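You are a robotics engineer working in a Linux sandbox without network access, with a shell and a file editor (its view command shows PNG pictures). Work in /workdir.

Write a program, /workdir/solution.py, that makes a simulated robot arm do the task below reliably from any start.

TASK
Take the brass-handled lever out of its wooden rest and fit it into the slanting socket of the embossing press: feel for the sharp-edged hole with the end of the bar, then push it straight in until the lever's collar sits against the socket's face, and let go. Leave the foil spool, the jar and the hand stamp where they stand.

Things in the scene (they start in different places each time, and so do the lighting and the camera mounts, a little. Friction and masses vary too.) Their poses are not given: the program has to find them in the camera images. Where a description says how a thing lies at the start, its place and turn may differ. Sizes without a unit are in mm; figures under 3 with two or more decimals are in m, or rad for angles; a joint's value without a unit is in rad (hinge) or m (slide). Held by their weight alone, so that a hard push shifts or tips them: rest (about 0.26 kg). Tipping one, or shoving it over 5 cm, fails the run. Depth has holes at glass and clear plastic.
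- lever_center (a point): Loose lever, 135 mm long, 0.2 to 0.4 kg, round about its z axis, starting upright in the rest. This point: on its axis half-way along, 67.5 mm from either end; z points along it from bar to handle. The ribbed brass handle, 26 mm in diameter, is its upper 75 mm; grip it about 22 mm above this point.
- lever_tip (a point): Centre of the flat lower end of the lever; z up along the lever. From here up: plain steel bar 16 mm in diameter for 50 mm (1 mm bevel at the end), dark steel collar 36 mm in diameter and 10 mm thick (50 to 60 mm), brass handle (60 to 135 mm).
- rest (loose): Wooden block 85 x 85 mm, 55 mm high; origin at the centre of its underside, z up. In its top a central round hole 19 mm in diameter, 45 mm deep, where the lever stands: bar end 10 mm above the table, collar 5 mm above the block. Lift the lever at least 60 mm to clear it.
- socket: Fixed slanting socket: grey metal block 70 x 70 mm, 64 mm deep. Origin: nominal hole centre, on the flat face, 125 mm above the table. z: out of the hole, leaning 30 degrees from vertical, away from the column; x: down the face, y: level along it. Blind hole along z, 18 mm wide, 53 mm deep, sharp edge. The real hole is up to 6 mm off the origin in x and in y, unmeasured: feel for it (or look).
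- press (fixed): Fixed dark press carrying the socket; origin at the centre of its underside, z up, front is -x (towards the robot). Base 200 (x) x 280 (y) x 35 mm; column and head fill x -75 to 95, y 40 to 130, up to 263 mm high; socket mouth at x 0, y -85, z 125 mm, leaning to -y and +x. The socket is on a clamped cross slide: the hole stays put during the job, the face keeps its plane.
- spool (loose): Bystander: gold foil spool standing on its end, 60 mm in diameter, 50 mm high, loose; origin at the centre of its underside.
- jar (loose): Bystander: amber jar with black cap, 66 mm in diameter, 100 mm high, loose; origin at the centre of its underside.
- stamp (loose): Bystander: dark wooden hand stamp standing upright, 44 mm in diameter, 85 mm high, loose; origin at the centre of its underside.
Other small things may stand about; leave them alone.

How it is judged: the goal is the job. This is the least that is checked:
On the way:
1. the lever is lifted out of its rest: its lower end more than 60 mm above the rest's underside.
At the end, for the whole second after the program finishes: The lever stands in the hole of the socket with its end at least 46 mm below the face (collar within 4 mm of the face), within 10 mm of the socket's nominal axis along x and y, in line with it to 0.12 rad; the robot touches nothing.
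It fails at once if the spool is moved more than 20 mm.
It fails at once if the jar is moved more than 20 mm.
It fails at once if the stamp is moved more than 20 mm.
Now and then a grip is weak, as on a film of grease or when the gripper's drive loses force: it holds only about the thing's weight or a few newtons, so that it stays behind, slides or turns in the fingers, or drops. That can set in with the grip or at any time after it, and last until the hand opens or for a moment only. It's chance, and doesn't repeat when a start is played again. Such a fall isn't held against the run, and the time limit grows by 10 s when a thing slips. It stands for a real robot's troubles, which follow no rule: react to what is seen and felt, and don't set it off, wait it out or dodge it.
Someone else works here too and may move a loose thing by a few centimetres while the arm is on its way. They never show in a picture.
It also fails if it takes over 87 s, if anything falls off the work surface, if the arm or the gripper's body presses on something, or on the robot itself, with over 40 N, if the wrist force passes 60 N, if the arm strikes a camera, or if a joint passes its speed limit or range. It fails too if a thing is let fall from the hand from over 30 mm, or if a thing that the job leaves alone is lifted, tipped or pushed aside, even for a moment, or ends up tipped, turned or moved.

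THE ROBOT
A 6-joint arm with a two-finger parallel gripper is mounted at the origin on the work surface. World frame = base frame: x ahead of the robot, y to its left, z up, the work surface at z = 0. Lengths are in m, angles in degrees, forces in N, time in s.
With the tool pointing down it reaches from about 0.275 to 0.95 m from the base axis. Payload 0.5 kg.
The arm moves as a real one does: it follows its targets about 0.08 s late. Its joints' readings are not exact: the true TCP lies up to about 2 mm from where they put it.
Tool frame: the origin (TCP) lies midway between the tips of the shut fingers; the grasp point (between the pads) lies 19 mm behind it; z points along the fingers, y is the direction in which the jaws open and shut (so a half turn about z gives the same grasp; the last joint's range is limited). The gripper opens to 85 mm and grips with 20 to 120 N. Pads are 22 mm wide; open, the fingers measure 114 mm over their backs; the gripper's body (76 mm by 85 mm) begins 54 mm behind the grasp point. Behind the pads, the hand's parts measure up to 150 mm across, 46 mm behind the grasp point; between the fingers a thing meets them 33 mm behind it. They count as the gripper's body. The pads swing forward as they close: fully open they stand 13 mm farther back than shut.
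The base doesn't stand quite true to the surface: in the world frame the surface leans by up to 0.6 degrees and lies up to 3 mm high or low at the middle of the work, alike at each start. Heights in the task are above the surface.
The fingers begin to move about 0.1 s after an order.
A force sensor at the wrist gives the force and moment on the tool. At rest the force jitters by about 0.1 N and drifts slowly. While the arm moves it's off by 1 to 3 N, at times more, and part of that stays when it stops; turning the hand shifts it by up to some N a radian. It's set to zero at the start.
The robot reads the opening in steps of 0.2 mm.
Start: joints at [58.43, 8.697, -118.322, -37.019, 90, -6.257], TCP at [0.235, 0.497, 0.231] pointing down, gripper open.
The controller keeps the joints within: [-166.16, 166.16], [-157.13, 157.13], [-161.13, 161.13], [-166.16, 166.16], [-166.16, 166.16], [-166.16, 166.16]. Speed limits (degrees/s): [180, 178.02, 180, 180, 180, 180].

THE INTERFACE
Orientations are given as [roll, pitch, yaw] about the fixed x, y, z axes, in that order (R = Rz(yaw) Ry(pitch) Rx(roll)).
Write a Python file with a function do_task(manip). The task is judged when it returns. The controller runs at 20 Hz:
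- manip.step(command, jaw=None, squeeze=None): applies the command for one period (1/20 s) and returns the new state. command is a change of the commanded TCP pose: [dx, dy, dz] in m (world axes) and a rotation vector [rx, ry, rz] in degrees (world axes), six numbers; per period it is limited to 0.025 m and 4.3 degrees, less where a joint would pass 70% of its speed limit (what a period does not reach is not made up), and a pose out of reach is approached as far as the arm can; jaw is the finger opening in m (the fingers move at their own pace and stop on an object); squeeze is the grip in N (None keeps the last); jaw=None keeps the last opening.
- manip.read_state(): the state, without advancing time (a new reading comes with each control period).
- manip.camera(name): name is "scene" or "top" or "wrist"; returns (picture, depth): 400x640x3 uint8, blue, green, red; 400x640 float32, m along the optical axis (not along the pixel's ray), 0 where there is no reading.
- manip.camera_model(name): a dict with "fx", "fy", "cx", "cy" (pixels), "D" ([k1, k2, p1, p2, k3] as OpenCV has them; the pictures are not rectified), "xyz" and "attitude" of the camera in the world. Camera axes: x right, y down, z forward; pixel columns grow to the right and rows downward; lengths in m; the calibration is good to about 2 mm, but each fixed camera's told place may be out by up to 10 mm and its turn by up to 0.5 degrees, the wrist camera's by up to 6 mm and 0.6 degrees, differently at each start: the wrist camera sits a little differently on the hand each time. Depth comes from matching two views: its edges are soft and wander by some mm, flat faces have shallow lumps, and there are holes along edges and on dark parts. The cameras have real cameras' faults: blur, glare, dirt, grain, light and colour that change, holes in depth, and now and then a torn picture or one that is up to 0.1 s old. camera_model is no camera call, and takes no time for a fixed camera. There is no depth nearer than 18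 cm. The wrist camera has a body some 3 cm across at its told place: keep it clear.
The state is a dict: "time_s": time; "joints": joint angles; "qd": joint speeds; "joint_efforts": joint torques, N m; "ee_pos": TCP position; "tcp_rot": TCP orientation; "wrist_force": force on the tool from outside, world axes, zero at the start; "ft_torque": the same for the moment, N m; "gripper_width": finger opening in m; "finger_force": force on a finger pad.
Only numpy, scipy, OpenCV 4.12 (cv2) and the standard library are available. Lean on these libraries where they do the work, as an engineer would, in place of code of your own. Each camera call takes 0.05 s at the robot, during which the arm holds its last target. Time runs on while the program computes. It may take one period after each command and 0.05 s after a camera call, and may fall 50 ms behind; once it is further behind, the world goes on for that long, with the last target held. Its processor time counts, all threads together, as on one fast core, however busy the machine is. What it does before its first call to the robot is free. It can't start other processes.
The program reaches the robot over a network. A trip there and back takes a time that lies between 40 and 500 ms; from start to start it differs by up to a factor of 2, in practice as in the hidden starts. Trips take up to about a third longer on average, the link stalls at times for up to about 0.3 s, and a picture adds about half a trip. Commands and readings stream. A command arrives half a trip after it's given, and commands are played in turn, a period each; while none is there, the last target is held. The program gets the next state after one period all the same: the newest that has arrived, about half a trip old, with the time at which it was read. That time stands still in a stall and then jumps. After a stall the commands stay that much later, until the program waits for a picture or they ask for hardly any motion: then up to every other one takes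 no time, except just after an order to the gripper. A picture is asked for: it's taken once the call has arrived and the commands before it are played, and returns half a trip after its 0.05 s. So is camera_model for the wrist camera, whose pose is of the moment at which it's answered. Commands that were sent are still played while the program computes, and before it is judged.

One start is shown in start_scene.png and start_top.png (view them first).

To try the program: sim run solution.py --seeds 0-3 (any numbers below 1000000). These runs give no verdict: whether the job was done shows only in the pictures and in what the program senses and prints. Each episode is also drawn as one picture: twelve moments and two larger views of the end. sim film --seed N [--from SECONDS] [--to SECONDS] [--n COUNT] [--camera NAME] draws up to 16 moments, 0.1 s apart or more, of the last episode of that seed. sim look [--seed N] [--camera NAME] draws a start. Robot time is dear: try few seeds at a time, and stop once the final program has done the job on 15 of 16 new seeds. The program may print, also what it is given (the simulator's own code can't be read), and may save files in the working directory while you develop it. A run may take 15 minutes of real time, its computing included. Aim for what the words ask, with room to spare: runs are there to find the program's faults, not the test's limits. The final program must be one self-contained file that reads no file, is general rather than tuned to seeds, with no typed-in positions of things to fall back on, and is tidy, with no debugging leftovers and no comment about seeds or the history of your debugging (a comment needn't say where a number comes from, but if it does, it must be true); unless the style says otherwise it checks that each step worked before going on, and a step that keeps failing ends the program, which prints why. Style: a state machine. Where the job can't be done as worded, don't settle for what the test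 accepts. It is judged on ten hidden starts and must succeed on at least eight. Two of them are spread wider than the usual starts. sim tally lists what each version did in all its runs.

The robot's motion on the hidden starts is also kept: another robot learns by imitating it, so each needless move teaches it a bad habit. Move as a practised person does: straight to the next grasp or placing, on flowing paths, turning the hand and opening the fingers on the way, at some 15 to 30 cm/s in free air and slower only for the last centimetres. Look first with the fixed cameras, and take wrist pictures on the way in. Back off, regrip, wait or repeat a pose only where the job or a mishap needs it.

View /workdir/start_scene.png

View /workdir/start_top.png

```bash
cd /workdir; ls -la; sim --help; sim run --help; sim look --help; sim film --help; nproc; python3 -c "import cv2,scipy,numpy,sys;print(cv2.__version__,scipy.__version__,numpy.__version__,sys.version)"; pip list 2>/dev/null
```

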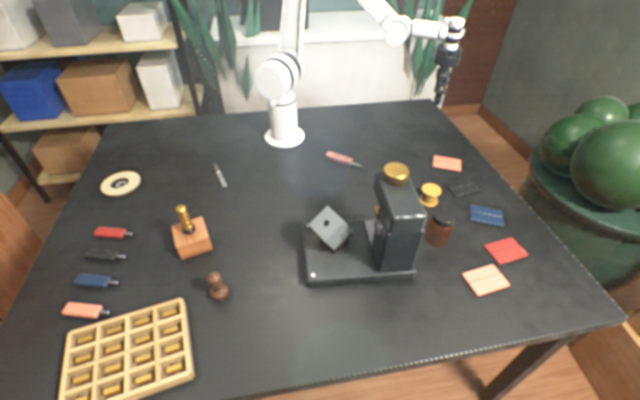

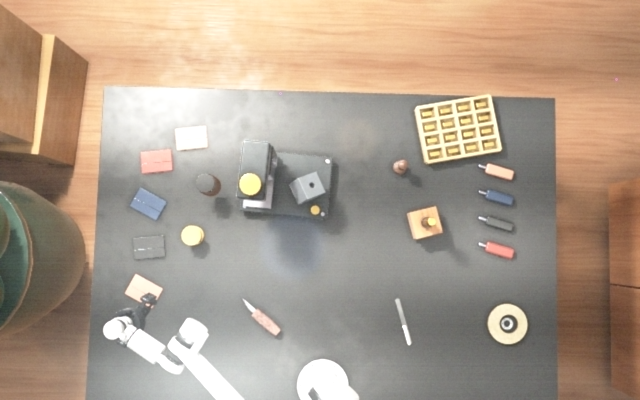

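```text
total 624
drwxr-xr-x  3 agent agent   4096 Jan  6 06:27 .
drwxr-xr-x 23 root  root    4096 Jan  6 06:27 ..
drwxr-xr-x  2 agent agent   4096 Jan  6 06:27 pics
-rw-r--r--  1 agent agent 316093 Jan  1  1970 start_scene.png
-rw-r--r--  1 agent agent 306477 Jan  1  1970 start_top.png
usage: sim [-h] {run,look,film,tally} ...

positional arguments:
  {run,look,film,tally}

options:
  -h, --help            show this help message and exit
usage: sim run [-h] [--seeds SEEDS] [--film] program

positional arguments:
  program

options:
  -h, --help     show this help message and exit
  --seeds SEEDS
  --film
usage: sim look [-h] [--seed SEED] [--camera CAMERA]

options:
  -h, --help       show this help message and exit
  --seed SEED
  --camera CAMERA
usage: sim film [-h] [--seed SEED] [--from START] [--to STOP] [--n N]
                [--camera CAMERA]

options:
  -h, --help       show this help message and exit
  --seed SEED
  --from START
  --to STOP
  --n N
  --camera CAMERA
4
4.12.0 1.16.1 2.3.5 3.13.15 (main, Aug  5 2026, 12:25:43) [GCC 15.3.0]
```

```bash
cd /workdir; mkdir -p data; cat > grab.py <<'E'
import pickle,time,os,glob
def do_task(manip):
    out={'state':manip.read_state()}
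    print(out['state'])
    for n in ('scene','top','wrist'):
        out[n]=manip.camera(n); out[n+'_m']=manip.camera_model(n)
        print(n,out[n+'_m'],manip.read_state()['time_s'])
    for n in ('scene','top'):
        out[n+'2']=manip.camera(n)
    k=len(glob.glob('data/g*.pkl'))
    pickle.dump(out,open('data/g%d_%d.pkl'%(k,int(time.time()*1000)%100000),'wb'))
E
sim run grab.py --seeds 0-5; ls data pics; sim tally
```

```text
seed 0: ran (1.96 s)
  peaks (forces smoothed over 0.04 s; joint_speed as a share of its limit): {'wrist_N': 0.08, 'joint_speed': 0.0}
  printed:
    {'time_s': 0.0, 'joints': array([  58.42915426,    8.71722864, -118.36359855,  -36.97571577,
             90.00002585,   -6.25861543]), 'qd': array([ 0.05027515, -0.02319644, -0.07327623, -0.01383181, -0.04409274,
            0.02830069]), 'joint_efforts': array([ 1.27845399e-01, -1.30628695e+01,  1.25313970e+01, -2.03222411e+00,
            4.39971010e-03,  2.37925439e-03]), 'ee_pos': array([0.2348854 , 0.49676192, 0.2306487 ]), 'tcp_rot': array([-1.79988515e+02,  1.04482134e-01,  6.46877801e+01]), 'wrist_force': array([0., 0., 0.]), 'ft_torque': array([-5.10163017e-05, -7.17815664e-04,  4.34214160e-04]), 'finger_force': 0.0, 'gripper_width': 0.08531000000000001}
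    scene {'fx': 334.2857142857143, 'fy': 334.2857142857143, 'cx': 321.5, 'cy': 205.49999999999997, 'D': array([-0.0298,  0.    ,  0.    ,  0.    ,  0.    ]), 'xyz': array([ 1.16049644, -0.07105437,  0.784323  ]), 'attitude': array([-138.1059602 ,   -0.4620753 ,   79.37618372])} 0.0917
    top {'fx': 537.64, 'fy': 537.64, 'cx': 319.5, 'cy': 199.5, 'D': array([0., 0., 0., 0., 0.]), 'xyz': array([0.45102314, 0.03810021, 1.71156611]), 'attitude': array([-1.75822769e+02, -8.51314674e-02, -9.05850262e+01])} 0.225
    wrist {'fx': 462.7, 'fy': 462.66, 'cx': 318.3, 'cy': 201.79, 'D': array([ 0.009  , -0.05679,  0.00047, -0.00112,  0.03785]), 'xyz': array([0.28396232, 0.54785673, 0.37250599]), 'attitude': array([ 1.64648812e+02,  9.39448523e-03, -2.53225946e+01])} 0.4083
seed 1: ran (1.93 s)
  peaks (forces smoothed over 0.04 s; joint_speed as a share of its limit): {'wrist_N': 0.08, 'joint_speed': 0.0}
  printed:
    {'time_s': 0.0, 'joints': array([  58.43003989,    8.71804027, -118.36483364,  -36.97659731,
             90.00027603,   -6.25627291]), 'qd': array([-0.00096035,  0.01292102, -0.06234858,  0.0139205 ,  0.09847967,
            0.09294812]), 'joint_efforts': array([ 1.29116565e-01, -1.30705563e+01,  1.25342982e+01, -2.03135358e+00,
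            1.08772906e-02,  5.49326411e-03]), 'ee_pos': array([0.23487324, 0.49676003, 0.23063298]), 'tcp_rot': array([-1.79988144e+02,  1.05613572e-01,  6.46863235e+01]), 'wrist_force': array([0., 0., 0.]), 'ft_torque': array([0.00831989, 0.00554627, 0.00313503]), 'finger_force': 0.0, 'gripper_width': 0.08531000000000001}
    scene {'fx': 334.2857142857143, 'fy': 334.2857142857143, 'cx': 321.5, 'cy': 205.49999999999997, 'D': array([-0.0298,  0.    ,  0.    ,  0.    ,  0.    ]), 'xyz': array([ 1.16540843, -0.09133665,  0.74217873]), 'attitude': array([-136.49005529,   -0.60611207,   76.91673094])} 0.1
    top {'fx': 537.64, 'fy': 537.64, 'cx': 319.5, 'cy': 199.5, 'D': array([0., 0., 0., 0., 0.]), 'xyz': array([0.42840644, 0.05019825, 1.72923157]), 'attitude': array([-175.41990193,    0.30896749,  -91.14404115])} 0.2167
    wrist {'fx': 462.7, 'fy': 462.66, 'cx': 318.3, 'cy': 201.79, 'D': array([ 0.009  , -0.05679,  0.00047, -0.00112,  0.03785]), 'xyz': array([0.28395935, 0.54785874, 0.37251259]), 'attitude': array([ 1.64648838e+02,  9.41148884e-03, -2.53225957e+01])} 0.375
seed 2: ran (2.05 s)
  peaks (forces smoothed over 0.04 s; joint_speed as a share of its limit): {'wrist_N': 0.08, 'joint_speed': 0.0}
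  printed:
    {'time_s': 0.0, 'joints': array([  58.43123194,    8.71807058, -118.36426404,  -36.97579836,
             89.99931249,   -6.2555624 ]), 'qd': array([-0.01019973, -0.03333751,  0.04803563,  0.04373621,  0.06257929,
           -0.02617862]), 'joint_efforts': array([ 1.27866457e-01, -1.30757234e+01,  1.25311679e+01, -2.03234097e+00,
            4.93160636e-03, -4.18799408e-03]), 'ee_pos': array([0.23486679, 0.49676439, 0.23063532]), 'tcp_rot': array([-1.79989075e+02,  1.05976834e-01,  6.46868051e+01]), 'wrist_force': array([0., 0., 0.]), 'ft_torque': array([-0.00012772,  0.0012087 ,  0.00091147]), 'finger_force': 0.0, 'gripper_width': 0.08531000000000001}
    scene {'fx': 334.2857142857143, 'fy': 334.2857142857143, 'cx': 321.5, 'cy': 205.49999999999997, 'D': array([-0.0298,  0.    ,  0.    ,  0.    ,  0.    ]), 'xyz': array([ 1.1786897 , -0.06169039,  0.76628483]), 'attitude': array([-137.79749906,    0.6280834 ,   80.10533989])} 0.2167
    top {'fx': 537.64, 'fy': 537.64, 'cx': 319.5, 'cy': 199.5, 'D': array([0., 0., 0., 0., 0.]), 'xyz': array([0.44325185, 0.06524925, 1.73913384]), 'attitude': array([-175.4417288 ,   -1.04955656,  -89.20844216])} 0.325
    wrist {'fx': 462.7, 'fy': 462.66, 'cx': 318.3, 'cy': 201.79, 'D': array([ 0.009  , -0.05679,  0.00047, -0.00112,  0.03785]), 'xyz': array([0.28401668, 0.54796417, 0.37274105]), 'attitude': array([ 1.64671907e+02,  6.81667251e-03, -2.53226556e+01])} 0.5
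seed 3: ran (2.18 s)
  peaks (forces smoothed over 0.04 s; joint_speed as a share of its limit): {'wrist_N': 0.08, 'joint_speed': 0.0}
  printed:
    {'time_s': 0.0, 'joints': array([  58.43037299,    8.71791123, -118.36514859,  -36.975899  ,
             90.00146798,   -6.25673955]), 'qd': array([-0.02240135,  0.03687906,  0.00902847,  0.05848473,  0.00304881,
           -0.00877951]), 'joint_efforts': array([ 1.22960273e-01, -1.30844046e+01,  1.25298473e+01, -2.02576454e+00,
            7.69775687e-03, -8.06119995e-04]), 'ee_pos': array([0.23486391, 0.4967594 , 0.2306297 ]), 'tcp_rot': array([-1.79986862e+02,  1.06362535e-01,  6.46871234e+01]), 'wrist_force': array([0., 0., 0.]), 'ft_torque': array([-0.00654979,  0.00102588,  0.00499307]), 'finger_force': 0.0, 'gripper_width': 0.08531000000000001}
    scene {'fx': 334.2857142857143, 'fy': 334.2857142857143, 'cx': 321.5, 'cy': 205.49999999999997, 'D': array([-0.0298,  0.    ,  0.    ,  0.    ,  0.    ]), 'xyz': array([ 1.17920059, -0.07622637,  0.76786677]), 'attitude': array([-137.88675238,    0.31306684,   79.30800605])} 0.125
    top {'fx': 537.64, 'fy': 537.64, 'cx': 319.5, 'cy': 199.5, 'D': array([0., 0., 0., 0., 0.]), 'xyz': array([0.45581492, 0.04870013, 1.73933043]), 'attitude': array([-1.76814083e+02,  1.02779391e-01, -8.86483249e+01])} 0.2833
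    wrist {'fx': 462.7, 'fy': 462.66, 'cx': 318.3, 'cy': 201.79, 'D': array([ 0.009  , -0.05679,  0.00047, -0.00112,  0.03785]), 'xyz': array([0.28406245, 0.54802563, 0.37285323]), 'attitude': array([ 1.64684438e+02,  5.48003794e-03, -2.53226141e+01])} 0.5167
seed 4: ran (1.93 s)
  peaks (forces smoothed over 0.04 s; joint_speed as a share of its limit): {'wrist_N': 0.08, 'joint_speed': 0.0}
  printed:
    {'time_s': 0.0, 'joints': array([  58.4302486 ,    8.71807756, -118.36451412,  -36.97518888,
             90.00046077,   -6.25679992]), 'qd': array([ 0.00512786,  0.01740494, -0.02015394, -0.01606767, -0.0165111 ,
            0.04592484]), 'joint_efforts': array([ 1.26844170e-01, -1.30802716e+01,  1.25298210e+01, -2.03001638e+00,
           -3.10731658e-04, -3.17323859e-03]), 'ee_pos': array([0.23486943, 0.49675895, 0.23063153]), 'tcp_rot': array([-1.79987837e+02,  1.06712830e-01,  6.46870594e+01]), 'wrist_force': array([0., 0., 0.]), 'ft_torque': array([ 0.00116188, -0.0021731 ,  0.01016907]), 'finger_force': 0.0, 'gripper_width': 0.08531000000000001}
    scene {'fx': 334.2857142857143, 'fy': 334.2857142857143, 'cx': 321.5, 'cy': 205.49999999999997, 'D': array([-0.0298,  0.    ,  0.    ,  0.    ,  0.    ]), 'xyz': array([ 1.17631652, -0.05235324,  0.77088424]), 'attitude': array([-136.0424428 ,    0.38599414,   79.22049176])} 0.0917
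    top {'fx': 537.64, 'fy': 537.64, 'cx': 319.5, 'cy': 199.5, 'D': array([0., 0., 0., 0., 0.]), 'xyz': array([0.43026756, 0.03651605, 1.73090135]), 'attitude': array([-175.2749448 ,    0.57689269,  -89.45423857])} 0.2083
    wrist {'fx': 462.7, 'fy': 462.66, 'cx': 318.3, 'cy': 201.79, 'D': array([ 0.009  , -0.05679,  0.00047, -0.00112,  0.03785]), 'xyz': array([0.28396177, 0.54786084, 0.37251311]), 'attitude': array([ 1.64648838e+02,  9.41148884e-03, -2.53225957e+01])} 0.3833
seed 5: ran (2.11 s)
  peaks (forces smoothed over 0.04 s; joint_speed as a share of its limit): {'wrist_N': 0.08, 'joint_speed': 0.0}
  printed:
    {'time_s': 0.0, 'joints': array([  58.43043971,    8.71713849, -118.3647444 ,  -36.97724957,
             90.000629  ,   -6.25791272]), 'qd': array([ 0.03335808,  0.07805401, -0.03520108, -0.04912446,  0.04052025,
            0.02713576]), 'joint_efforts': array([ 1.27423992e-01, -1.30910151e+01,  1.25239497e+01, -2.02731460e+00,
           -1.88402572e-03,  2.76356773e-03]), 'ee_pos': array([0.23487054, 0.49676543, 0.23064407]), 'tcp_rot': array([-1.79987969e+02,  1.03941287e-01,  6.46883628e+01]), 'wrist_force': array([0., 0., 0.]), 'ft_torque': array([-0.00978662, -0.00344206, -0.00083493]), 'finger_force': 0.0, 'gripper_width': 0.08531000000000001}
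    scene {'fx': 334.2857142857143, 'fy': 334.2857142857143, 'cx': 321.5, 'cy': 205.49999999999997, 'D': array([-0.0298,  0.    ,  0.    ,  0.    ,  0.    ]), 'xyz': array([ 1.16888181, -0.08074447,  0.7686175 ]), 'attitude': array([-137.69407721,   -0.74064323,   79.44534594])} 0.1
    top {'fx': 537.64, 'fy': 537.64, 'cx': 319.5, 'cy': 199.5, 'D': array([0., 0., 0., 0., 0.]), 'xyz': array([0.44052373, 0.06072758, 1.71982219]), 'attitude': array([-175.95577143,   -0.7306425 ,  -91.08949428])} 0.375
    wrist {'fx': 462.7, 'fy': 462.66, 'cx': 318.3, 'cy': 201.79, 'D': array([ 0.009  , -0.05679,  0.00047, -0.00112,  0.03785]), 'xyz': array([0.28407271, 0.54805269, 0.37292009]), 'attitude': array([ 1.64691046e+02,  4.77858390e-03, -2.53225880e+01])} 0.55
6 run
data:
g0_50335.pkl
g1_50406.pkl
g2_50412.pkl
g3_50454.pkl
g4_55772.pkl
g5_56063.pkl

pics:
version 1, grab.py: 6 runs, on seeds 0-5; peak wrist force 0 N, highest fall 0 mm, largest shift of a thing to be left alone 0 mm
The program as it stands hasn't run.
```

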